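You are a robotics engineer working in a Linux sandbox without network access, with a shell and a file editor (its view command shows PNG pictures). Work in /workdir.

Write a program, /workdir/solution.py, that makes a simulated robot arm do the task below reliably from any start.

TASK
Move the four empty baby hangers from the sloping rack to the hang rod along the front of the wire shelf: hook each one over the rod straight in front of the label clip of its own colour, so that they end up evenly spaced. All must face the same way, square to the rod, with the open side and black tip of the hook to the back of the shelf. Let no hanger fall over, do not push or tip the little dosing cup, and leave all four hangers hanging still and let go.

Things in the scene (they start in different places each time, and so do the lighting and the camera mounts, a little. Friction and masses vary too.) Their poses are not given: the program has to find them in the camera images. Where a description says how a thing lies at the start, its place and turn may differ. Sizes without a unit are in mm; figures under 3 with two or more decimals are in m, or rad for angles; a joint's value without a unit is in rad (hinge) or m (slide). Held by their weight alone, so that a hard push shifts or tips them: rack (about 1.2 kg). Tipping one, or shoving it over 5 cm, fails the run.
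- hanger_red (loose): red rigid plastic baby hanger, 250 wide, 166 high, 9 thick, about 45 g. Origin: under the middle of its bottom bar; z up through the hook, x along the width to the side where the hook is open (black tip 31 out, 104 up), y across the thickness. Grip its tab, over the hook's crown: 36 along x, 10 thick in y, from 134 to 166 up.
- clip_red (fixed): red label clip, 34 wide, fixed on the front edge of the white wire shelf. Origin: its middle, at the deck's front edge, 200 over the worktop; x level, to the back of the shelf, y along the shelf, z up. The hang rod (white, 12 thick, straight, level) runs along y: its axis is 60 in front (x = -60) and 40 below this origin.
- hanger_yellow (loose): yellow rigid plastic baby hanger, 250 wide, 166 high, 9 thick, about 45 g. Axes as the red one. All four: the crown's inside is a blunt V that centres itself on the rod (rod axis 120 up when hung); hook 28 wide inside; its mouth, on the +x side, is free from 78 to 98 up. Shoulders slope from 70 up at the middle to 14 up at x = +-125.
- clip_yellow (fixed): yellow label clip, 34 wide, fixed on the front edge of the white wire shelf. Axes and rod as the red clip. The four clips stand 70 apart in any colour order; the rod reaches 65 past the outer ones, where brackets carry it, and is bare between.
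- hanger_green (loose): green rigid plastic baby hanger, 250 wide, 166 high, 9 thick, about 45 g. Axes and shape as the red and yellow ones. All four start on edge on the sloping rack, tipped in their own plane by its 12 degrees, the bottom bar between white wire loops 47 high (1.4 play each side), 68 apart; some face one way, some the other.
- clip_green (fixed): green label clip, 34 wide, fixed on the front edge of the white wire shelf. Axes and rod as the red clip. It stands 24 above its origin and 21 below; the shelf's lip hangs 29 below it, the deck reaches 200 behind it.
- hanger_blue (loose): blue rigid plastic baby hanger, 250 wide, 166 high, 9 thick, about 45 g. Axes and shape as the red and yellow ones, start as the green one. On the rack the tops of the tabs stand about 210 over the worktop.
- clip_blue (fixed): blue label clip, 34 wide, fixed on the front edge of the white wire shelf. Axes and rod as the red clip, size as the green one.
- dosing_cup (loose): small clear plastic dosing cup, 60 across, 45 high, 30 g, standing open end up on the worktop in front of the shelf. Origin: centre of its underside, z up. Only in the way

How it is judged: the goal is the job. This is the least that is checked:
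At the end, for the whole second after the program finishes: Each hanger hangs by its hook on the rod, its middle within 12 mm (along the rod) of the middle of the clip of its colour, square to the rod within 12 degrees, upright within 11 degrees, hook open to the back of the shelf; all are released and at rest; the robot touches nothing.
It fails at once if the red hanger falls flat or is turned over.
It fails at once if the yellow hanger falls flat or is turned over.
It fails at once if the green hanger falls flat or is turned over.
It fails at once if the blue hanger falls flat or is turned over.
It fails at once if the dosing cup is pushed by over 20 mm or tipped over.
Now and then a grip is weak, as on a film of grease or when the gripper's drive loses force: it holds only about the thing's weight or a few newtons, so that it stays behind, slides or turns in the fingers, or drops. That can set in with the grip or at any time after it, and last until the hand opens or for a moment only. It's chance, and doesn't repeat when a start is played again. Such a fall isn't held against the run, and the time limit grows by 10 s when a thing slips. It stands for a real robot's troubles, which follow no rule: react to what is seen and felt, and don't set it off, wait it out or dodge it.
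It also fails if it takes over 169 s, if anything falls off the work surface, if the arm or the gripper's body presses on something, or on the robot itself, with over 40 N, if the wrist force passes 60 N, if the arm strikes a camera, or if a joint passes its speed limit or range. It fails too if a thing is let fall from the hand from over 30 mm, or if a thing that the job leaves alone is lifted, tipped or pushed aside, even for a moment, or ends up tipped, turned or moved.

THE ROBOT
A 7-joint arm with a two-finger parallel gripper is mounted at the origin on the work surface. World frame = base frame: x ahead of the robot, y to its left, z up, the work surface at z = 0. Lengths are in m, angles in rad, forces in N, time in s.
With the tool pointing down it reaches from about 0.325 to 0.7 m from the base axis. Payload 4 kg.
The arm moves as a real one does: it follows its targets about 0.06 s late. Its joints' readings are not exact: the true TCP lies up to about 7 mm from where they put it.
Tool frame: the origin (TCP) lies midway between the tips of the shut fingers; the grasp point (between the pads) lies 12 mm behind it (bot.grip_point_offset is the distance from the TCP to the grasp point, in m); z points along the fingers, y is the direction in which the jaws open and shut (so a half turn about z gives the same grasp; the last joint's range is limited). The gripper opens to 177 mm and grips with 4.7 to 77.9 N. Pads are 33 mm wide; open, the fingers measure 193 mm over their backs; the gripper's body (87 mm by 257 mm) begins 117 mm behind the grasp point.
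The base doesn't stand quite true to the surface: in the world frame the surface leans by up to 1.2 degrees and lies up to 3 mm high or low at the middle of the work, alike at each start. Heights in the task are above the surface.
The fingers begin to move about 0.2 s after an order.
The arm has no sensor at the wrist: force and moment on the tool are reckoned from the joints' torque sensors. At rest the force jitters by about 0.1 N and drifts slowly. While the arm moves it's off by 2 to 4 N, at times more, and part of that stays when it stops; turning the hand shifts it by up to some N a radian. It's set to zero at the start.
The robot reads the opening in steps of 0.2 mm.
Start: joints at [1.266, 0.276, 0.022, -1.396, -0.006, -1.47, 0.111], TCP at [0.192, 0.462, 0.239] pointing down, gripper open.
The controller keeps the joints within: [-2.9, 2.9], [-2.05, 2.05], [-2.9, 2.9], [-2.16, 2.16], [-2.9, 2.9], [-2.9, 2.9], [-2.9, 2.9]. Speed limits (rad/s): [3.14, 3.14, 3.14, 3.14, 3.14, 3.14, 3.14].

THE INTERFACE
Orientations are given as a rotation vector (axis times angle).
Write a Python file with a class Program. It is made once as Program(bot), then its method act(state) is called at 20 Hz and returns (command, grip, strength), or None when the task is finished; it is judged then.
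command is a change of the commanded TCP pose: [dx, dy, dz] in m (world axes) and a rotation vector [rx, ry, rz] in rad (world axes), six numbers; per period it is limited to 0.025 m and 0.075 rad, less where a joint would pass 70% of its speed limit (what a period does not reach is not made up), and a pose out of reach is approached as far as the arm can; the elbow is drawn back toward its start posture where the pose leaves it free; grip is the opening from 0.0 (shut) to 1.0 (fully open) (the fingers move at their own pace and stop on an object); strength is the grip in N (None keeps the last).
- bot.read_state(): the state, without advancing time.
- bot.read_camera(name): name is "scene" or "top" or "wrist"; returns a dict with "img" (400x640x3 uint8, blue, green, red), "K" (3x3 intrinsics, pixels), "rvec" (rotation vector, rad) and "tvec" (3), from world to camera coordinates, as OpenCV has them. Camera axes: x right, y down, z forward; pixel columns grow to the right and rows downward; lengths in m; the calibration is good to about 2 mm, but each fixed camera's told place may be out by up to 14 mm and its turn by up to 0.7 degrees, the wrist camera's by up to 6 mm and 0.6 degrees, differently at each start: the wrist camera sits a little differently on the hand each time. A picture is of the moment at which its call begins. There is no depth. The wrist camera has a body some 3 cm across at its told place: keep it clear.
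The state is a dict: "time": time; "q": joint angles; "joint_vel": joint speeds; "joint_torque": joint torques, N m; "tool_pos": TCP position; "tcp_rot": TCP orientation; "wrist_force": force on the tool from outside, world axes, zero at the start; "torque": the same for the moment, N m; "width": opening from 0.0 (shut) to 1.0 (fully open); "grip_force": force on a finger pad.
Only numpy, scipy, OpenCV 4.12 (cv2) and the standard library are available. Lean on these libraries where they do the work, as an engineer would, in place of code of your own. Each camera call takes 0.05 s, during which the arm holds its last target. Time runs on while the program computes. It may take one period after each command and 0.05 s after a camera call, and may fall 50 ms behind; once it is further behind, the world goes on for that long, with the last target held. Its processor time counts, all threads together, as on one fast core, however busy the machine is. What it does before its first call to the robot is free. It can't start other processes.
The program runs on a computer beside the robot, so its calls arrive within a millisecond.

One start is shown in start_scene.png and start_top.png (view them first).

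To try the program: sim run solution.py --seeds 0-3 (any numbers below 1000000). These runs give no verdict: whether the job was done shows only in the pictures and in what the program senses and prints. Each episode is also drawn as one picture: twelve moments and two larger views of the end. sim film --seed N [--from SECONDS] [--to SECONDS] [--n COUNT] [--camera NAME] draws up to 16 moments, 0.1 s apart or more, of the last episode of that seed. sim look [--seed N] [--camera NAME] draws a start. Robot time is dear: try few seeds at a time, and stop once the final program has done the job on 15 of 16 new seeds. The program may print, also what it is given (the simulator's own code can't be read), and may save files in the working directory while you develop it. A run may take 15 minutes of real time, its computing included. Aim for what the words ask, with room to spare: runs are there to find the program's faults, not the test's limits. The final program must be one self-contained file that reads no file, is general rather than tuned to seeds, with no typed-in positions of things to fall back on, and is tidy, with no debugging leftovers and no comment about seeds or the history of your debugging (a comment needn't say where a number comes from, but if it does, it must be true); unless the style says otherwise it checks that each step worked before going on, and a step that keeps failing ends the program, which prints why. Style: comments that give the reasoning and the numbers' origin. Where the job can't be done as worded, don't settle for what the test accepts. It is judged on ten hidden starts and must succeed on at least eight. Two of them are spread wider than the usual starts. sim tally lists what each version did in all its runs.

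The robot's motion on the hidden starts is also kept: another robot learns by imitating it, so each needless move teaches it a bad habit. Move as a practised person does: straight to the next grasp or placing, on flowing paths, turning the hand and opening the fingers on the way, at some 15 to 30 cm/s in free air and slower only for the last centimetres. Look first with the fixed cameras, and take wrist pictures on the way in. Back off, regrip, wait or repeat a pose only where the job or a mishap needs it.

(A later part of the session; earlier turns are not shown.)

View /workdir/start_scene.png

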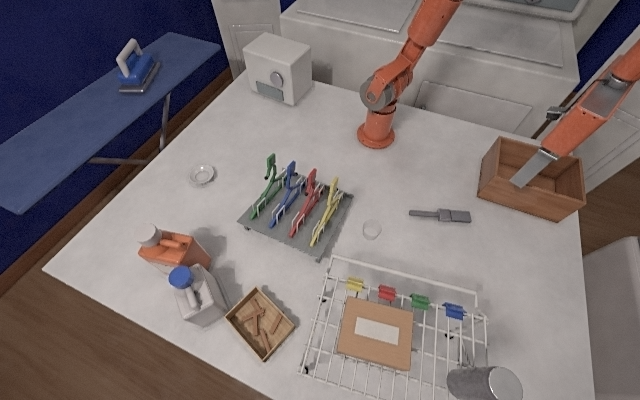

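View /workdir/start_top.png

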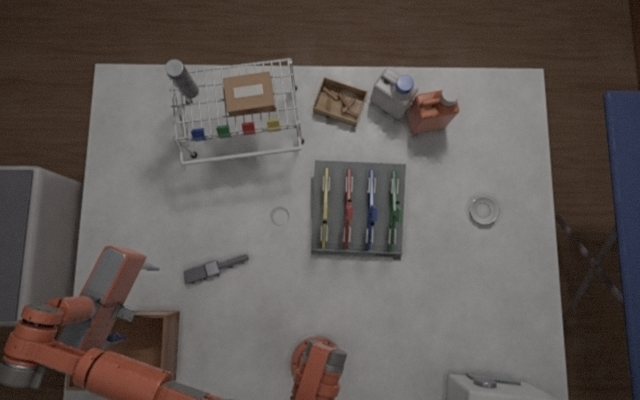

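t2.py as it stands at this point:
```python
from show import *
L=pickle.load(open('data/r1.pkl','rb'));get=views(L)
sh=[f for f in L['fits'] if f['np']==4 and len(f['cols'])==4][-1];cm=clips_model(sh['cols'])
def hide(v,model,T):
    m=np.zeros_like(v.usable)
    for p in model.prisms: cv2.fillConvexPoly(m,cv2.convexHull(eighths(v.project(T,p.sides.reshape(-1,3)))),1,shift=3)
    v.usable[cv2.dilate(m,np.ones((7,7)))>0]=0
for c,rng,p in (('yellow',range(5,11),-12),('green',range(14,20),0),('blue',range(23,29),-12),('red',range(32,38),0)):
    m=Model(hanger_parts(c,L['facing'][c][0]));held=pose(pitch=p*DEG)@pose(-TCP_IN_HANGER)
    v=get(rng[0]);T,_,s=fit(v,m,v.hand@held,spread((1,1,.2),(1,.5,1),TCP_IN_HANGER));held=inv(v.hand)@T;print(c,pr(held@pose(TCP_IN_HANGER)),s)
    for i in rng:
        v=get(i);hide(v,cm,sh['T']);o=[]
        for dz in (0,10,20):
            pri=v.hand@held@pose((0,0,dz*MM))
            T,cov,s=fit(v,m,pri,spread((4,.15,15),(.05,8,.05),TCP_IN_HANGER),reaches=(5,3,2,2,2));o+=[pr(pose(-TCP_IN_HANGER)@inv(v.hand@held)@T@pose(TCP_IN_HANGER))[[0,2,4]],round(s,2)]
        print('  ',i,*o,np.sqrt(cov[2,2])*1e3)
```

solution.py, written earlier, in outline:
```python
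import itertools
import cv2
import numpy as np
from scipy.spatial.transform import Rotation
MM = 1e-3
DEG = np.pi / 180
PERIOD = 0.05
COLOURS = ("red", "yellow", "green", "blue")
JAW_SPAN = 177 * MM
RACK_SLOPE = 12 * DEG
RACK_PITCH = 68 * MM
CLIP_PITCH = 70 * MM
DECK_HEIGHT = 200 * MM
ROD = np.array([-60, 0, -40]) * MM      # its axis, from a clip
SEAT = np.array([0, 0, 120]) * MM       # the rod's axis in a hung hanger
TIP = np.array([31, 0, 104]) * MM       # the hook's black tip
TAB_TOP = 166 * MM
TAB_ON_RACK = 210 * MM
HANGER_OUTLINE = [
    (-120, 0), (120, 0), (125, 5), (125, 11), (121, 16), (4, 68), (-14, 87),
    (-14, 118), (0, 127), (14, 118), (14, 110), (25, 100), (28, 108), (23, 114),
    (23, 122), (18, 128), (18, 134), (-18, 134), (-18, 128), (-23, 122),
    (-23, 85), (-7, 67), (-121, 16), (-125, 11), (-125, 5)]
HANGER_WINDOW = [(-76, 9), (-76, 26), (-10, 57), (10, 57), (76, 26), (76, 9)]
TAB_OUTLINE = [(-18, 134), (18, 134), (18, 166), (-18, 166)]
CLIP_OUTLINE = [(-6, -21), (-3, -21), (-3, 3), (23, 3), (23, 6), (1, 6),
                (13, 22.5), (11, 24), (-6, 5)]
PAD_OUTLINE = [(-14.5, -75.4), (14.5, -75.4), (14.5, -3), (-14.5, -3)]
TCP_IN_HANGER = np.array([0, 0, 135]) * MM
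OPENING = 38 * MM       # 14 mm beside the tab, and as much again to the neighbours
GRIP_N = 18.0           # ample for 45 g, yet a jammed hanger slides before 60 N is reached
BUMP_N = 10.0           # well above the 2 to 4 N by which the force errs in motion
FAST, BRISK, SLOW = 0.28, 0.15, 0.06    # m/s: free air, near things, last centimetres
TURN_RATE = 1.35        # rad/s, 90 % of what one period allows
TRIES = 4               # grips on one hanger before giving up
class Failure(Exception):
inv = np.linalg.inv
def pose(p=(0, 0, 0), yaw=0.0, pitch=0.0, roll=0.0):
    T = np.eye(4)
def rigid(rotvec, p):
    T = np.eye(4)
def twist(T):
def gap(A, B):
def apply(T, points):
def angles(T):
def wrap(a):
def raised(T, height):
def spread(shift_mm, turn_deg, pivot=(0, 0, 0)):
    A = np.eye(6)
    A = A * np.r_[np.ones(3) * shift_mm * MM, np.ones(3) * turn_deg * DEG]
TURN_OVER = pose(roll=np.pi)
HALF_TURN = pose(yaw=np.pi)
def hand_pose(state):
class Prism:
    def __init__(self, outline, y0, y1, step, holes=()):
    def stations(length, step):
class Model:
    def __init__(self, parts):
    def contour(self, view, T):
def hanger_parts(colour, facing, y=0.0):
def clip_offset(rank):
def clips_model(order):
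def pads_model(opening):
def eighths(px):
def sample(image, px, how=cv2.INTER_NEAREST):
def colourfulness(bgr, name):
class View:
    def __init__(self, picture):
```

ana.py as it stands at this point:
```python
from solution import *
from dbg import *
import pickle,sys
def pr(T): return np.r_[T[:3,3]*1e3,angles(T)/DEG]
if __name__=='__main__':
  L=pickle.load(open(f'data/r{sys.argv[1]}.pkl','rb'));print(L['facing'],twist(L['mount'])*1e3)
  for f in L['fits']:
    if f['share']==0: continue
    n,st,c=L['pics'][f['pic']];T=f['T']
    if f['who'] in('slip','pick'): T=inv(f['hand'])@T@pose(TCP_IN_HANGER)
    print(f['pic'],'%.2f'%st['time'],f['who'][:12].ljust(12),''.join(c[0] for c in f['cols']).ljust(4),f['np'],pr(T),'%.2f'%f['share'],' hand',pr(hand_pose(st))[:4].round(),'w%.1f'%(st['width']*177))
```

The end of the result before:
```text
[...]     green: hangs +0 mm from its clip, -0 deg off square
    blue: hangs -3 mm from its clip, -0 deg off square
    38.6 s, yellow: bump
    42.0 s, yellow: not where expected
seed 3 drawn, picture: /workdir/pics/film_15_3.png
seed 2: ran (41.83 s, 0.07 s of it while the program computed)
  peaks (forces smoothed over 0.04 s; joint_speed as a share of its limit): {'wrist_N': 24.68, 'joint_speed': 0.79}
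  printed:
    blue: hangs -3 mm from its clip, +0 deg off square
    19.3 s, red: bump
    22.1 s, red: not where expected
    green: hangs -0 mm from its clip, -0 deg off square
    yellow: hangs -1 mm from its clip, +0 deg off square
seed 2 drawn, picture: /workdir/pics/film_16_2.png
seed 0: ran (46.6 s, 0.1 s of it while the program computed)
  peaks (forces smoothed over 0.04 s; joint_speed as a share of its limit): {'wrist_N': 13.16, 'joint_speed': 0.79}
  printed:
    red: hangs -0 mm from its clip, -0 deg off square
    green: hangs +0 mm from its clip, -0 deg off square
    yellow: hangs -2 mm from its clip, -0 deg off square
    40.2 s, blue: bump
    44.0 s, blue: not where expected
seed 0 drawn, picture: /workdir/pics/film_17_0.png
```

```bash
cd /workdir; cat > tr.py <<'E'
from ana import *
L=pickle.load(open(f'data/r{sys.argv[1]}.pkl','rb'));a,b=map(float,sys.argv[2:4]);np.set_printoptions(linewidth=220)
prev=L['cmd'][0]
for st,(x,g) in zip(L['st'],L['cmd']):
    t=st['time']
    if a<t<b: print('%.2f'%t,pr(hand_pose(st)),'cmd',x*[1e3,1e3,1e3,57.3,57.3,57.3],'w %.1f f %.0f'%(st['width']*177,st['grip_force']),st['wrist_force'],np.array2string(st['q'],precision=2))
E
python3 tr.py 3 37.3 39; python3 tr.py 2 18 19.6; python3 tr.py 0 39.2 40.4; python3 ana.py 2 | sed -n 15,40p
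```

View /workdir/pics/film_16_2.png

```text
37.33 [ 490.7  -89.7  369.4 -147.1   11.7   -0.8] cmd [ 491.3  -71.9  362.2 -155.5   12.3   -0.9] w 9.9 f 18 [-1.1 -1.5 -2.3] [-0.25  0.16  0.08 -1.19  0.14 -1.65  2.41]
37.38 [ 490.9  -80.9  366.7 -150.9   12.    -0.8] cmd [ 491.4  -63.8  356.3 -158.9   12.6   -0.9] w 9.9 f 18 [-1.9 -1.4 -2. ] [-0.23  0.14  0.07 -1.22  0.13 -1.62  2.49]
37.43 [ 491.   -72.5  362.8 -154.5   12.3   -0.9] cmd [ 491.7  -54.1  344.5 -163.1   12.9   -1. ] w 9.9 f 18 [-0.6 -3.3 -1.8] [-0.2   0.12  0.07 -1.26  0.12 -1.59  2.58]
37.48 [ 491.7  -64.6  356.6 -158.1   12.7   -0.8] cmd [ 492.4  -45.8  328.2 -166.6   13.2   -1. ] w 9.9 f 18 [-0.2 -2.4  0.8] [-0.18  0.11  0.07 -1.3   0.11 -1.55  2.66]
37.58 [ 492.2  -53.3  343.2 -162.4   13.1   -0.8] cmd [ 493.2  -42.3  316.3 -168.    13.3   -1. ] w 9.9 f 18 [-0.9 -1.9  4.6] [-0.14  0.08  0.07 -1.36  0.09 -1.49  2.76]
37.63 [ 492.3  -54.8  331.2 -166.    13.3   -0.6] cmd [ 494.6  -40.   304.1 -168.9   13.4   -1. ] w 9.9 f 18 [ 3.1 -3.7 -1.7] [-0.12  0.07  0.06 -1.41  0.08 -1.44  2.83]
37.68 [ 491.4  -48.4  317.9 -167.4   13.2   -0.9] cmd [ 496.8  -38.4  292.3 -169.3   13.4   -1. ] w 9.9 f 18 [-3.5 -4.  -3.5] [-0.09  0.07  0.05 -1.45  0.07 -1.4   2.87]
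37.73 [ 493.7  -41.8  306.5 -168.    13.4   -1. ] cmd [ 500.   -37.2  281.4 -169.5   13.5   -1. ] w 9.9 f 18 [-3.5 -1.6 -2.4] [-0.04  0.08  0.   -1.48  0.07 -1.37  2.89]
37.78 [ 496.5  -37.6  295.8 -168.2   13.5   -1. ] cmd [ 506.7  -35.7  267.8 -169.6   13.5   -1. ] w 9.9 f 18 [-1.7  1.3 -1.9] [ 0.04  0.09 -0.07 -1.49  0.08 -1.34  2.89]
37.83 [ 500.1  -37.6  284.8 -168.6   13.6   -0.9] cmd [ 515.1  -34.   257.1 -169.6   13.5   -1. ] w 9.9 f 18 [-3.4 -2.8 -2.1] [ 0.09  0.11 -0.13 -1.5   0.09 -1.31  2.9 ]
37.93 [ 506.9  -35.4  268.3 -168.8   13.4   -1. ] cmd [ 521.4  -32.7  251.8 -169.6   13.5   -1. ] w 9.9 f 18 [-7.3 -0.1 -0.3] [ 0.12  0.13 -0.15 -1.52  0.09 -1.27  2.9 ]
37.98 [ 515.   -35.2  261.7 -169.    13.7   -0.9] cmd [ 528.1  -31.4  247.6 -169.6   13.5   -1. ] w 9.9 f 18 [-0.9 -1.3 -2.6] [ 0.12  0.15 -0.16 -1.52  0.1  -1.25  2.9 ]
38.03 [ 519.9  -34.4  253.4 -169.2   13.4   -1. ] cmd [ 534.9  -30.1  244.  -169.6   13.5   -1. ] w 9.9 f 18 [-2.3 -0.8 -2.7] [ 0.13  0.17 -0.17 -1.52  0.1  -1.23  2.9 ]
38.08 [ 525.3  -33.4  247.7 -169.3   13.2   -1. ] cmd [ 541.8  -28.8  241.  -169.6   13.5   -1. ] w 9.9 f 18 [-0.8 -1.3 -2.8] [ 0.14  0.18 -0.17 -1.52  0.11 -1.23  2.9 ]
38.13 [ 532.1  -32.   243.8 -169.3   13.2   -1.1] cmd [ 548.7  -27.4  238.3 -169.6   13.5   -1. ] w 9.9 f 18 [-0.1 -2.6 -3.2] [ 0.14  0.2  -0.18 -1.51  0.11 -1.22  2.9 ]
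38.18 [ 539.2  -30.5  240.9 -169.4   13.2   -1.1] cmd [ 555.5  -26.1  235.6 -169.6   13.5   -1. ] w 9.9 f 18 [-2.1 -1.8 -3.8] [ 0.15  0.22 -0.18 -1.49  0.11 -1.21  2.9 ]
38.23 [ 546.3  -28.8  238.2 -169.4   13.3   -1.1] cmd [ 562.2  -24.8  233.1 -169.6   13.5   -1. ] w 9.9 f 18 [-2.1 -2.9 -3.5] [ 0.15  0.24 -0.19 -1.48  0.12 -1.21  2.9 ]
38.28 [ 553.4  -27.   235.7 -169.3   13.3   -1.1] cmd [ 568.7  -23.5  230.6 -169.6   13.5   -1. ] w 9.9 f 18 [-2.7 -3.  -2. ] [ 0.16  0.25 -0.19 -1.47  0.12 -1.21  2.9 ]
38.33 [ 560.2  -25.1  233.3 -169.3   13.3   -1.1] cmd [ 574.9  -22.3  228.2 -169.6   13.5   -1. ] w 9.9 f 18 [-1.8 -1.6 -3.8] [ 0.16  0.27 -0.2  -1.45  0.13 -1.2   2.9 ]
38.38 [ 566.9  -23.2  230.9 -169.3   13.3   -1.1] cmd [ 583.4  -20.7  224.9 -169.6   13.5   -1. ] w 9.9 f 18 [-2.  -0.7 -1.7] [ 0.16  0.28 -0.2  -1.44  0.13 -1.2   2.9 ]
38.43 [ 573.4  -21.6  228.5 -169.3   13.3   -1.1] cmd [ 591.1  -19.2  221.8 -169.6   13.5   -1. ] w 9.9 f 18 [-4.2 -1.8 -1.9] [ 0.17  0.3  -0.2  -1.43  0.14 -1.2   2.9 ]
38.53 [ 583.4  -19.6  224.3 -169.3   13.4   -1.1] cmd [ 591.1  -19.2  221.8 -169.6   13.5   -1. ] w 9.9 f 18 [-13.7  -0.7  -0.3] [ 0.17  0.32 -0.21 -1.4   0.14 -1.2   2.9 ]
38.58 [ 590.2  -19.6  222.9 -169.4   13.6   -1. ] cmd [ 591.1  -19.2  221.8 -169.6   13.5   -1. ] w 9.9 f 18 [ 1.2 -1.  -4. ] [ 0.17  0.34 -0.21 -1.39  0.14 -1.19  2.9 ]
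38.63 [ 591.7  -19.6  221.4 -169.5   13.6   -1. ] cmd [ 591.1  -19.2  221.8 -169.6   13.5   -1. ] w 9.9 f 18 [ 1.4 -1.4 -1.6] [ 0.17  0.34 -0.21 -1.39  0.15 -1.19  2.9 ]
38.68 [ 591.1  -19.6  221.4 -169.6   13.5   -1. ] cmd [ 591.1  -19.2  221.8 -169.6   13.5   -1. ] w 9.9 f 18 [ 1.8 -1.4 -1.9] [ 0.17  0.34 -0.21 -1.39  0.15 -1.19  2.9 ]
38.73 [ 591.2  -19.5  221.6 -169.6   13.5   -1. ] cmd [ 591.1  -19.2  221.8 -169.6   13.5   -1. ] w 9.9 f 18 [ 0.  -0.8 -3.4] [ 0.17  0.34 -0.21 -1.39  0.15 -1.19  2.9 ]
38.78 [ 591.3  -19.2  221.7 -169.6   13.5   -1. ] cmd [ 591.1  -19.2  221.8 -169.6   13.5   -1. ] w 9.9 f 18 [-1.6 -1.1 -2.7] [ 0.17  0.34 -0.21 -1.39  0.15 -1.19  2.9 ]
38.83 [ 591.5  -18.7  221.7 -169.5   13.5   -1.1] cmd [ 591.1  -19.2  221.8 -169.6   13.5   -1. ] w 14.3 f 0 [-1.3 -1.  -2.8] [ 0.17  0.34 -0.21 -1.39  0.15 -1.19  2.9 ]
38.88 [ 591.6  -18.7  221.6 -169.5   13.5   -1.1] cmd [ 591.1  -19.2  222.  -169.6   13.5   -1. ] w 22.2 f 0 [-1.6 -1.6 -2.5] [ 0.17  0.34 -0.21 -1.39  0.15 -1.19  2.9 ]
38.93 [ 591.6  -18.8  221.6 -169.6   13.5   -1. ] cmd [ 591.1  -19.2  222.7 -169.6   13.5   -1. ] w 31.2 f 0 [-2.1 -1.2 -3. ] [ 0.17  0.34 -0.22 -1.39  0.15 -1.19  2.9 ]
38.98 [ 591.8  -18.9  221.7 -169.6   13.5   -1. ] cmd [ 591.1  -19.2  224.6 -169.6   13.5   -1. ] w 35.6 f 0 [-1.4 -0.7 -2.5] [ 0.17  0.34 -0.22 -1.39  0.15 -1.19  2.9 ]
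18.02 [349.7 251.1 271.4  14.3  -2.    0.2] cmd [360.7 258.6 255.4  14.5  -1.9   0.4] w 9.9 f 18 [-3.3 -3.8  4.8] [ 2.89 -0.53 -1.32 -1.5  -0.55 -1.74  1.25]
18.07 [354.9 254.2 263.4  14.3  -2.    0.6] cmd [367.2 260.2 251.1  14.5  -1.9   0.4] w 9.9 f 18 [-1.2 -0.7 -2.2] [ 2.9  -0.57 -1.3  -1.51 -0.58 -1.74  1.27]
18.12 [360.  253.8 256.2  14.3  -1.9   0.6] cmd [373.9 261.9 247.5  14.5  -1.9   0.4] w 9.9 f 18 [-0.8 -1.  -2.1] [ 2.9  -0.59 -1.3  -1.52 -0.6  -1.74  1.27]
18.18 [365.9 251.4 251.7  14.2  -2.    0.5] cmd [380.7 263.6 244.5  14.5  -1.9   0.4] w 9.9 f 18 [-0.3 -2.2 -1. ] [ 2.9  -0.6  -1.3  -1.53 -0.62 -1.74  1.27]
18.23 [371.6 251.3 248.2  14.2  -2.1   0.7] cmd [387.5 265.4 241.7  14.5  -1.9   0.4] w 9.9 f 18 [-0.1 -0.8 -0.3] [ 2.9  -0.61 -1.3  -1.53 -0.63 -1.74  1.27]
18.27 [377.2 251.6 245.   14.3  -2.3   0.9] cmd [394.3 267.1 239.1  14.5  -1.9   0.4] w 9.9 f 18 [-0.2 -1.6 -0.5] [ 2.9  -0.63 -1.3  -1.53 -0.65 -1.74  1.27]
18.32 [382.6 251.7 241.8  14.4  -2.4   1. ] cmd [400.9 268.8 236.5  14.5  -1.9   0.4] w 9.9 f 18 [-0.9 -0.8 -0.4] [ 2.9  -0.64 -1.3  -1.53 -0.66 -1.74  1.26]
18.38 [388.  251.6 238.3  14.5  -2.5   1.1] cmd [407.3 270.5 234.1  14.4  -1.9   0.4] w 9.9 f 18 [-0.4  0.5  0.2] [ 2.9  -0.65 -1.3  -1.53 -0.68 -1.74  1.26]
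18.43 [393.4 251.1 234.7  14.6  -2.5   1.3] cmd [413.4 272.1 231.7  14.4  -1.9   0.4] w 9.9 f 18 [-1.2 -1.6  0.2] [ 2.9  -0.67 -1.3  -1.53 -0.69 -1.73  1.25]
18.48 [398.8 250.  231.3  14.6  -2.6   1.3] cmd [421.8 274.3 228.4  14.4  -1.9   0.4] w 9.9 f 18 [-1.  -1.4 -2.1] [ 2.9  -0.68 -1.3  -1.53 -0.7  -1.74  1.25]
18.52 [404.5 249.5 228.4  14.6  -2.7   1.4] cmd [429.5 276.2 225.3  14.4  -1.9   0.3] w 9.9 f 18 [-0.8 -1.8 -2.3] [ 2.9  -0.69 -1.31 -1.53 -0.72 -1.74  1.24]
18.62 [414.  248.  224.2  14.3  -2.8   1.7] cmd [434.1 277.3 223.4  14.4  -1.9   0.3] w 9.9 f 18 [-4.2 -1.7  0.6] [ 2.9  -0.71 -1.31 -1.52 -0.73 -1.73  1.24]
18.68 [419.2 247.4 222.   14.3  -2.9   1.8] cmd [438.5 278.3 221.5  14.4  -2.    0.3] w 9.9 f 18 [ 0.6 -2.6 -0.4] [ 2.9  -0.72 -1.31 -1.52 -0.75 -1.73  1.23]
18.73 [423.7 246.7 219.8  14.2  -3.    1.9] cmd [442.7 279.3 219.7  14.4  -2.    0.3] w 9.9 f 18 [-0.2 -1.1 -1.6] [ 2.9  -0.73 -1.31 -1.52 -0.76 -1.74  1.23]
18.77 [427.2 246.4 217.9  14.3  -3.    2. ] cmd [446.6 280.3 218.   14.4  -2.    0.3] w 9.9 f 18 [-1.5  0.7 -1.9] [ 2.9  -0.74 -1.31 -1.51 -0.76 -1.74  1.23]
18.82 [430.4 246.3 216.1  14.3  -3.1   2. ] cmd [450.2 281.2 216.4  14.4  -2.    0.2] w 9.9 f 18 [-0.9 -1.4 -1. ] [ 2.9  -0.74 -1.31 -1.51 -0.77 -1.74  1.22]
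18.88 [433.5 246.4 214.3  14.4  -3.1   2.1] cmd [453.5 282.  214.8  14.4  -2.    0.2] w 9.9 f 18 [-0.8 -1.  -1.6] [ 2.9  -0.75 -1.31 -1.51 -0.78 -1.74  1.22]
18.93 [436.3 246.5 212.6  14.4  -3.2   2.1] cmd [456.6 282.8 213.3  14.4  -2.    0.2] w 9.9 f 18 [-0.2 -0.3 -1.1] [ 2.9  -0.76 -1.31 -1.51 -0.79 -1.74  1.22]
18.98 [438.8 246.7 210.9  14.5  -3.3   2.2] cmd [459.5 283.6 211.8  14.4  -2.    0.2] w 9.9 f 18 [-1.7 -0.1 -0.9] [ 2.9  -0.76 -1.31 -1.51 -0.79 -1.74  1.21]
19.02 [441.2 246.8 209.3  14.5  -3.3   2.3] cmd [462.2 284.3 210.4  14.4  -2.    0.2] w 9.9 f 18 [-2.3 -1.2 -2. ] [ 2.9  -0.77 -1.32 -1.51 -0.8  -1.74  1.21]
19.07 [444.  246.2 207.7  14.5  -3.3   2.3] cmd [464.8 284.9 208.9  14.4  -2.    0.2] w 9.9 f 18 [-0.9 -1.  -2.6] [ 2.9  -0.77 -1.32 -1.51 -0.81 -1.74  1.21]
19.12 [446.4 245.8 206.2  14.4  -3.4   2.3] cmd [467.3 285.6 207.3  14.4  -2.    0.2] w 9.9 f 18 [-1.4 -1.4 -1.3] [ 2.9  -0.78 -1.32 -1.51 -0.81 -1.74  1.21]
19.18 [448.7 245.4 204.6  14.4  -3.4   2.3] cmd [469.6 286.2 205.6  14.4  -2.    0.2] w 9.9 f 18 [-1.8  0.4 -2.6] [ 2.9  -0.78 -1.32 -1.51 -0.82 -1.74  1.2 ]
19.23 [450.8 244.9 202.9  14.4  -3.4   2.4] cmd [472.8 287.1 202.7  14.4  -2.    0.2] w 9.9 f 18 [-0.1 -1.1 -0.3] [ 2.9  -0.79 -1.32 -1.51 -0.82 -1.74  1.2 ]
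19.27 [452.6 244.5 201.1  14.5  -3.4   2.4] cmd [472.8 287.1 202.7  14.4  -2.    0.2] w 9.9 f 18 [-6.  -3.4  7.9] [ 2.9  -0.79 -1.32 -1.51 -0.83 -1.74  1.2 ]
19.32 [452.9 244.7 200.1  14.2  -3.3   2.5] cmd [472.8 287.1 202.7  14.4  -2.    0.2] w 9.9 f 18 [-11.1  -6.   21.8] [ 2.9  -0.8  -1.32 -1.5  -0.83 -1.74  1.2 ]
19.38 [453.  244.7 199.7  14.2  -3.2   2.6] cmd [472.8 287.1 202.7  14.4  -2.    0.2] w 9.9 f 18 [-11.4  -5.6  18.5] [ 2.9  -0.8  -1.32 -1.5  -0.83 -1.74  1.21]
19.43 [453.  244.7 199.7  14.2  -3.2   2.5] cmd [472.8 287.1 202.7  14.4  -2.    0.2] w 9.9 f 18 [-12.   -6.1  18.4] [ 2.9  -0.8  -1.32 -1.5  -0.83 -1.74  1.2 ]
19.48 [453.  244.7 199.7  14.2  -3.2   2.5] cmd [472.8 287.1 202.7  14.4  -2.    0.2] w 9.9 f 18 [-12.7  -5.9  18.9] [ 2.9  -0.8  -1.32 -1.5  -0.83 -1.74  1.2 ]
19.52 [453.1 244.7 199.6  14.3  -3.2   2.5] cmd [472.8 287.1 202.7  14.4  -2.    0.2] w 9.9 f 18 [-13.9  -6.3  20. ] [ 2.9  -0.8  -1.32 -1.5  -0.83 -1.74  1.2 ]
19.57 [457.4 245.7 198.8  14.1  -3.7   2.7] cmd [472.8 287.1 202.7  14.4  -2.    0.2] w 14.3 f 0 [-0.2 -1.2 -0.1] [ 2.9  -0.8  -1.32 -1.5  -0.84 -1.73  1.2 ]
39.25 [ 460.3   81.   330.7 -177.2   14.4   -1.2] cmd [462.6  90.5 307.  186.4  14.7  -1.2] w 9.9 f 18 [-4.4 -5.8 -3. ] [ 0.03 -0.06  0.29 -1.57 -0.03 -1.38 -2.88]
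39.30 [ 460.1   84.4  320.  -175.7   14.3   -1.3] cmd [465.1  91.9 296.5 186.8  14.9  -1.2] w 9.9 f 18 [-7.1 -5.3 -5.9] [ 0.08 -0.05  0.24 -1.59 -0.03 -1.35 -2.9 ]
39.35 [ 461.2   87.9  314.2 -175.    14.6   -1.5] cmd [468.5  92.9 286.8 186.9  15.   -1.3] w 9.9 f 18 [-7.  -3.  -0.5] [ 0.17 -0.04  0.15 -1.59 -0.03 -1.33 -2.9 ]
39.40 [ 464.    90.3  305.7 -174.5   14.9   -1.6] cmd [475.5  94.1 274.2 187.   15.1  -1.3] w 9.9 f 18 [-4.3 -6.6 -0.3] [ 0.25 -0.03  0.08 -1.61 -0.03 -1.3  -2.91]
39.45 [ 467.4   91.9  294.9 -174.3   15.    -1.5] cmd [483.9  95.4 264.9 187.   15.2  -1.3] w 9.9 f 18 [-9.1 -5.5 -0.7] [ 0.28 -0.02  0.05 -1.62 -0.03 -1.27 -2.91]
39.55 [ 473.6   93.3  279.  -174.2   14.8   -1.4] cmd [490.2  96.3 260.7 187.   15.3  -1.3] w 9.9 f 18 [-7.2 -4.  -2.1] [ 0.25 -0.    0.08 -1.65 -0.04 -1.23 -2.91]
39.60 [ 479.5   93.6  274.9 -174.2   15.    -1.4] cmd [496.8  97.2 257.4 187.   15.4  -1.3] w 9.9 f 18 [-6.6 -4.7  0.2] [ 0.17 -0.    0.16 -1.66 -0.04 -1.22 -2.91]
39.65 [ 485.4   94.2  269.5 -174.1   15.    -1.4] cmd [503.6  98.1 254.6 187.   15.4  -1.3] w 9.9 f 18 [-6.3 -4.7 -3.1] [ 0.09  0.    0.24 -1.68 -0.04 -1.2  -2.91]
39.70 [ 492.4   95.2  265.9 -174.    15.2   -1.3] cmd [510.4  99.  252.1 187.   15.5  -1.3] w 9.9 f 18 [-2.  -4.6 -0.5] [ 0.07  0.01  0.26 -1.68 -0.04 -1.19 -2.91]
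39.75 [ 498.1   96.3  260.5 -173.8   15.1   -1.3] cmd [517.3 100.  249.7 187.   15.5  -1.3] w 9.9 f 18 [-6.9 -4.8 -2.4] [ 0.06  0.03  0.27 -1.67 -0.05 -1.18 -2.91]
39.80 [ 504.7   97.7  256.3 -173.7   15.    -1.2] cmd [524.2 100.9 247.3 187.   15.5  -1.3] w 9.9 f 18 [-5.5 -4.7 -2.8] [ 0.06  0.04  0.28 -1.67 -0.05 -1.17 -2.91]
39.85 [ 512.    99.2  253.3 -173.5   15.1   -1.2] cmd [530.9 101.8 245.  187.   15.5  -1.3] w 9.9 f 18 [-6.5 -3.6 -2.3] [ 0.06  0.06  0.28 -1.66 -0.06 -1.16 -2.91]
39.90 [ 519.3  100.8  250.5 -173.4   15.2   -1.2] cmd [537.4 102.7 242.7 187.   15.5  -1.3] w 9.9 f 18 [-6.1 -5.2 -1.6] [ 0.06  0.08  0.28 -1.65 -0.06 -1.16 -2.91]
39.95 [ 526.4  102.3  247.9 -173.3   15.2   -1.2] cmd [543.6 103.5 240.5 187.   15.5  -1.3] w 9.9 f 18 [-5.8 -3.7 -3.7] [ 0.06  0.09  0.28 -1.64 -0.07 -1.15 -2.9 ]
40.00 [ 533.2  103.7  245.4 -173.2   15.3   -1.2] cmd [552.1 104.7 237.3 187.   15.5  -1.3] w 9.9 f 18 [-4.3 -5.4 -3. ] [ 0.06  0.11  0.29 -1.63 -0.07 -1.15 -2.9 ]
40.05 [ 540.   105.   242.9 -173.1   15.3   -1.3] cmd [560.  105.8 234.1 187.   15.5  -1.3] w 9.9 f 18 [-7.8 -4.  -2.9] [ 0.06  0.12  0.29 -1.62 -0.08 -1.14 -2.9 ]
40.15 [ 550.6  104.4  238.6 -173.4   15.3   -1.3] cmd [560.  105.8 234.1 187.   15.5  -1.3] w 9.9 f 18 [-15.9  -6.    0.2] [ 0.06  0.15  0.29 -1.6  -0.09 -1.13 -2.9 ]
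40.20 [ 557.1  103.1  236.7 -173.7   15.5   -1.3] cmd [560.  105.8 234.1 187.   15.5  -1.3] w 9.9 f 18 [-1.9 -6.6 -3.1] [ 0.05  0.16  0.29 -1.59 -0.09 -1.13 -2.9 ]
40.25 [ 558.5  102.1  234.8 -173.8   15.4   -1.3] cmd [560.  105.8 234.1 187.   15.5  -1.3] w 9.9 f 18 [-10.6  -7.9  -2.4] [ 0.05  0.16  0.29 -1.59 -0.09 -1.13 -2.89]
40.30 [ 559.3  102.4  235.1 -173.8   15.5   -1.3] cmd [560.  105.8 234.1 187.   15.5  -1.3] w 9.9 f 18 [-5.8 -4.1 -1.4] [ 0.05  0.16  0.29 -1.59 -0.09 -1.13 -2.89]
40.35 [ 559.3  104.3  235.1 -173.7   15.4   -1.4] cmd [560.  105.8 234.1 187.   15.5  -1.3] w 9.9 f 18 [-5.1 -4.  -1.9] [ 0.04  0.16  0.3  -1.59 -0.09 -1.13 -2.89]
6 4.72 slip         b    2 [ -1.8  -0.5   2.1   0.2 -12.    0.3] 1.00  hand [485. -37. 196.  -5.] w9.9
6 4.72 slip         b    2 [ -2.2  -0.5   2.7   0.2 -12.1   0.3] 1.00  hand [485. -37. 196.  -5.] w9.9
7 7.58 update       bgyr 4 [569.7 202.7 200.5  14.6  -1.    0.4] 0.87  hand [403.  31. 362. 165.] w9.9
7 7.58 slip         b    2 [ -1.5  -0.5  -9.8   0.2 -12.8   0.3] 1.00  hand [403.  31. 362. 165.] w9.9
7 7.58 slip         b    2 [ -1.1  -0.5 -10.2   0.2 -12.8   0.3] 1.00  hand [403.  31. 362. 165.] w9.9
8 8.12 update       bgyr 4 [571.7 204.3 201.2  14.5  -1.    0.5] 0.45  hand [ 396.   44.  314. -173.] w9.9
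8 8.12 update       bgyr 4 [573.4 206.1 200.5  14.5  -1.    0.4] 0.41  hand [ 396.   44.  314. -173.] w9.9
8 8.12 slip         b    2 [ -1.6  -0.4 -13.    0.2 -13.2   0.3] 0.99  hand [ 396.   44.  314. -173.] w9.9
8 8.12 slip         b    2 [ -1.6  -0.4 -13.3   0.2 -13.2   0.3] 0.99  hand [ 396.   44.  314. -173.] w9.9
9 8.68 update       bgyr 4 [571.5 204.7 201.4  14.5  -1.    0.5] 0.19  hand [ 430.   52.  274. -171.] w9.9
9 8.68 update       bgyr 4 [574.  208.1 200.7  14.6  -1.    0.4] 0.21  hand [ 430.   52.  274. -171.] w9.9
9 8.68 slip         b    2 [ -2.7  -0.4  -8.1   0.2 -14.8   0.3] 0.99  hand [ 430.   52.  274. -171.] w9.9
9 8.68 slip         b    2 [ -2.6  -0.4  -8.2   0.2 -14.8   0.3] 0.99  hand [ 430.   52.  274. -171.] w9.9
10 9.47 update       bgyr 4 [570.7 205.  202.1  14.7  -1.    0.6] 0.65  hand [ 517.   82.  213. -166.] w9.9
10 9.47 slip         b    2 [ -2.1  -0.4  -7.6   0.2 -14.5   0.3] 0.99  hand [ 517.   82.  213. -166.] w9.9
10 9.47 slip         b    2 [ -2.2  -0.4  -7.8   0.2 -14.6   0.3] 0.99  hand [ 517.   82.  213. -166.] w9.9
11 11.12 update       bgyr 4 [569.5 202.7 203.3  14.6  -1.4   0.7] 0.87  hand [ 533.   77.  256. -174.] w38.0
11 11.12 look_on_rod  b    2 [ 543.1   91.    46.5 -165.2    2.7   -0.1] 0.93  hand [ 533.   77.  256. -174.] w38.0
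12 13.38 update       bgyr 4 [569.  202.4 202.9  14.6  -1.4   0.8] 0.51  hand [464. -84. 276.  15.] w38.0
12 13.38 update       rgy  6 [ 504.6 -138.6   39.    -5.7  -12.5    0.3] 0.88  hand [464. -84. 276.  15.] w38.0
12 13.38 look_at_rack r    2 [ 508.7 -104.5   39.3   -5.7  -12.5    0.1] 0.98  hand [464. -84. 276.  15.] w38.0
13 13.78 update       bgyr 4 [568.5 203.7 203.   14.7  -1.6   0.9] 0.67  hand [ 464. -100.  242.   -5.] w38.0
13 13.78 update       rgy  6 [ 505.3 -138.2   39.2   -5.6  -12.7    0.5] 0.90  hand [ 464. -100.  242.   -5.] w38.0
13 13.78 look_at_rack r    2 [ 509.5 -103.6   39.6   -5.5  -12.7    1. ] 0.95  hand [ 464. -100.  242.   -5.] w38.0
14 14.97 pick         r    2 [-0.5 -0.4 -0.3  0.1  0.3  0.4] 0.98  hand [ 480. -103.  172.   -5.] w9.9
15 15.57 slip         r    2 [-0.5 -0.4 -1.   0.1  0.4  0.4] 0.98  hand [ 473. -103.  196.   -5.] w9.9
```

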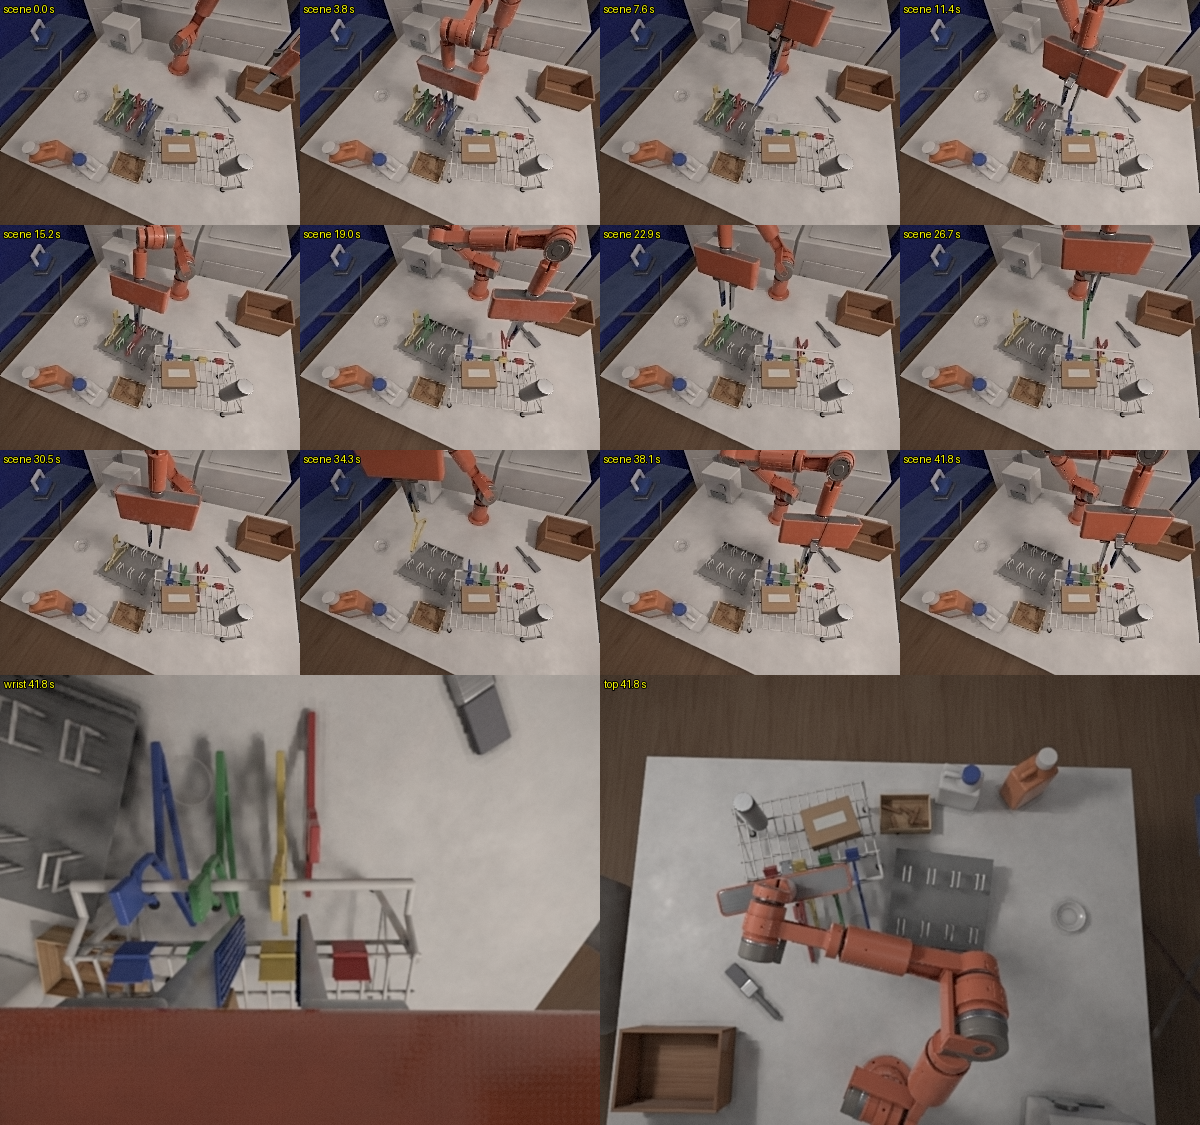

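```bash
cd /workdir; cat > arm.py <<'E'
import numpy as np,cv2
SG=(1,1,1,-1,1,-1,1);LIM=np.array([2.9,2.05,2.9,2.16,2.9,2.9,2.9]);Q0=np.array([1.266,0.276,0.022,-1.396,-0.006,-1.47,0.111])
OFF={0:(0,.0656,.2339),2:(0,-.0658,.4486),4:(0,-.0527,.3753),6:(0,0,.3888)}
def fk(q):
    Rm=np.eye(3);p=np.zeros(3);ax=[];pt=[]
    for i in range(7):
        c,s=np.cos(q[i]*SG[i]),np.sin(q[i]*SG[i])
        ax.append(Rm[:,2 if i%2==0 else 1]*SG[i]);pt.append(p)
        Rm=Rm@(np.array([[c,-s,0],[s,c,0],[0,0,1]]) if i%2==0 else np.array([[c,0,s],[0,1,0],[-s,0,c]]))
        if i%2==0:p=p+Rm@OFF[i]
    ax=np.array(ax);J=np.vstack([np.cross(ax,p-np.array(pt)).T,ax.T])
    T=np.eye(4);T[:3,:3]=Rm@np.diag([-1,-1,1]);T[:3,3]=p
    return T,J
def err(A,B): return np.r_[B[:3,3]-A[:3,3],cv2.Rodrigues(B[:3,:3]@A[:3,:3].T)[0].ravel()]
def step(q,goal,k=.05,W=np.ones(7),it=12,lam=1e-4):
    q1=q.copy()
    T,J=fk(q1);n=np.linalg.svd(J)[2][-1];q1=np.clip(q1+k*n*(n@(W*(Q0-q1))),-LIM,LIM)
    for _ in range(it):
        T,J=fk(q1);e=err(T,goal)
        if abs(e).max()<1e-4:break
        q1=np.clip(q1+J.T@np.linalg.solve(J@J.T+lam*np.eye(6),e),-LIM,LIM)
    d=q1-q;return q+d/max(1,abs(d).max()/(.7*3.14*.05))
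E
cat > t2.py <<'E'
from arm import *
import pickle
from solution import rigid
np.set_printoptions(precision=2,suppress=True,linewidth=200)
R=[];Y=[]
for s in (0,1,3):
    L=pickle.load(open(f'data/r{s}.pkl','rb'));Q=np.array([st['q'] for st in L['st']])
    for i in range(3,len(Q)-3):
        if abs(Q[i-3:i+3,6]).max()>2.8: continue
        n=np.linalg.svd(fk(Q[i])[1])[2][-1];R.append(n*(Q0-Q[i]));Y.append(n@(Q[i+1]-Q[i-1])/2)
R=np.array(R);Y=np.array(Y);w=np.linalg.lstsq(R,Y,rcond=None)[0];print(w*100,np.std(Y),np.std(Y-R@w),(R.sum(1)@Y)/(R.sum(1)@R.sum(1)))
L=pickle.load(open(f'data/r2.pkl','rb'))
for st in L['st'][130:380:5]: print('%.1f'%st['time'],st['q'],st['tool_pos'])
E
python3 t2.py
```

```text
[-0.05  3.64  3.23  1.82 -1.29 12.96  0.06] 0.006520113366109197 0.003420834230829451 0.0015443250650614198
6.9 [ 0.13  0.07  0.15 -1.3  -0.14 -1.75 -1.75] [0.43 0.01 0.38]
7.2 [ 0.16 -0.    0.14 -1.38 -0.14 -1.68 -2.06] [0.42 0.02 0.38]
7.4 [ 0.19 -0.06  0.11 -1.46 -0.11 -1.61 -2.39] [0.41 0.03 0.37]
7.7 [ 0.21 -0.12  0.05 -1.54 -0.06 -1.53 -2.75] [0.4  0.03 0.36]
8.0 [ 0.59 -0.13 -0.28 -1.58 -0.07 -1.46 -2.9 ] [0.39 0.04 0.34]
8.3 [ 1.15 -0.08 -0.77 -1.63 -0.08 -1.34 -2.9 ] [0.4  0.05 0.3 ]
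8.5 [ 1.7  -0.07 -1.22 -1.63 -0.11 -1.31 -2.83] [0.41 0.05 0.29]
8.8 [ 2.18 -0.24 -1.48 -1.65 -0.34 -1.3  -2.59] [0.45 0.06 0.26]
9.1 [ 2.31 -0.35 -1.52 -1.68 -0.48 -1.27 -2.5 ] [0.49 0.07 0.23]
9.3 [ 2.39 -0.42 -1.54 -1.68 -0.57 -1.26 -2.45] [0.51 0.08 0.22]
9.6 [ 2.44 -0.47 -1.55 -1.67 -0.64 -1.27 -2.42] [0.52 0.08 0.21]
9.9 [ 2.47 -0.51 -1.55 -1.67 -0.69 -1.27 -2.39] [0.53 0.09 0.2 ]
10.1 [ 2.47 -0.53 -1.54 -1.69 -0.71 -1.27 -2.38] [0.53 0.09 0.19]
10.4 [ 2.47 -0.55 -1.53 -1.69 -0.73 -1.29 -2.37] [0.53 0.09 0.19]
10.6 [ 2.46 -0.56 -1.51 -1.69 -0.74 -1.3  -2.36] [0.53 0.09 0.19]
10.9 [ 2.46 -0.56 -1.49 -1.65 -0.73 -1.35 -2.37] [0.54 0.09 0.21]
11.1 [ 2.49 -0.51 -1.49 -1.53 -0.69 -1.47 -2.28] [0.53 0.08 0.26]
11.4 [ 2.58 -0.48 -1.57 -1.44 -0.66 -1.6  -1.96] [0.52 0.06 0.28]
11.7 [ 2.63 -0.48 -1.64 -1.37 -0.64 -1.7  -1.64] [0.52 0.04 0.28]
11.9 [ 2.64 -0.49 -1.67 -1.32 -0.6  -1.75 -1.35] [0.51 0.02 0.28]
12.2 [ 2.6  -0.5  -1.68 -1.29 -0.56 -1.78 -1.07] [0.5  0.01 0.28]
12.4 [ 2.53 -0.5  -1.68 -1.29 -0.52 -1.77 -0.8 ] [ 0.49 -0.02  0.28]
12.7 [ 2.43 -0.48 -1.67 -1.31 -0.47 -1.72 -0.54] [ 0.49 -0.03  0.28]
12.9 [ 2.31 -0.44 -1.65 -1.36 -0.42 -1.65 -0.28] [ 0.48 -0.05  0.28]
13.2 [ 2.17 -0.39 -1.62 -1.43 -0.39 -1.55 -0.02] [ 0.47 -0.07  0.28]
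13.5 [ 2.04 -0.32 -1.59 -1.52 -0.36 -1.44  0.26] [ 0.46 -0.09  0.27]
13.7 [ 1.99 -0.29 -1.58 -1.63 -0.39 -1.32  0.51] [ 0.46 -0.1   0.25]
14.0 [ 2.   -0.35 -1.57 -1.7  -0.47 -1.26  0.6 ] [ 0.47 -0.1   0.21]
14.3 [ 2.01 -0.4  -1.55 -1.75 -0.53 -1.23  0.64] [ 0.48 -0.1   0.19]
14.5 [ 2.02 -0.44 -1.54 -1.77 -0.58 -1.22  0.68] [ 0.48 -0.1   0.18]
14.8 [ 2.02 -0.47 -1.52 -1.78 -0.6  -1.22  0.71] [ 0.48 -0.1   0.17]
15.1 [ 2.01 -0.48 -1.5  -1.78 -0.62 -1.24  0.72] [ 0.48 -0.1   0.17]
15.3 [ 1.99 -0.49 -1.47 -1.78 -0.63 -1.26  0.73] [ 0.48 -0.1   0.17]
15.6 [ 1.96 -0.49 -1.43 -1.74 -0.61 -1.31  0.71] [ 0.47 -0.1   0.2 ]
15.9 [ 1.92 -0.45 -1.37 -1.63 -0.57 -1.42  0.66] [ 0.47 -0.1   0.25]
16.1 [ 1.96 -0.43 -1.35 -1.45 -0.55 -1.58  0.63] [ 0.47 -0.1   0.32]
16.4 [ 2.06 -0.41 -1.34 -1.3  -0.54 -1.74  0.63] [ 0.47 -0.08  0.37]
16.6 [ 2.14 -0.38 -1.3  -1.28 -0.5  -1.79  0.69] [ 0.45 -0.02  0.39]
16.9 [ 2.25 -0.35 -1.27 -1.3  -0.46 -1.82  0.78] [0.42 0.04 0.38]
17.1 [ 2.42 -0.34 -1.28 -1.3  -0.43 -1.84  0.89] [0.39 0.11 0.38]
17.4 [ 2.65 -0.35 -1.32 -1.29 -0.43 -1.88  1.01] [0.36 0.17 0.38]
17.7 [ 2.86 -0.41 -1.35 -1.33 -0.45 -1.86  1.14] [0.34 0.23 0.35]
17.9 [ 2.88 -0.48 -1.33 -1.48 -0.51 -1.75  1.22] [0.34 0.25 0.29]
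18.2 [ 2.9  -0.61 -1.3  -1.53 -0.63 -1.74  1.27] [0.37 0.25 0.25]
18.5 [ 2.9  -0.68 -1.3  -1.53 -0.7  -1.74  1.25] [0.4  0.25 0.23]
18.8 [ 2.9  -0.74 -1.31 -1.51 -0.76 -1.74  1.23] [0.43 0.25 0.22]
19.0 [ 2.9  -0.77 -1.32 -1.51 -0.8  -1.74  1.21] [0.44 0.25 0.21]
19.3 [ 2.9  -0.79 -1.32 -1.51 -0.83 -1.74  1.2 ] [0.45 0.24 0.2 ]
19.5 [ 2.9  -0.8  -1.32 -1.5  -0.83 -1.74  1.2 ] [0.45 0.24 0.2 ]
19.8 [ 2.9  -0.8  -1.32 -1.51 -0.84 -1.73  1.2 ] [0.46 0.24 0.2 ]
```

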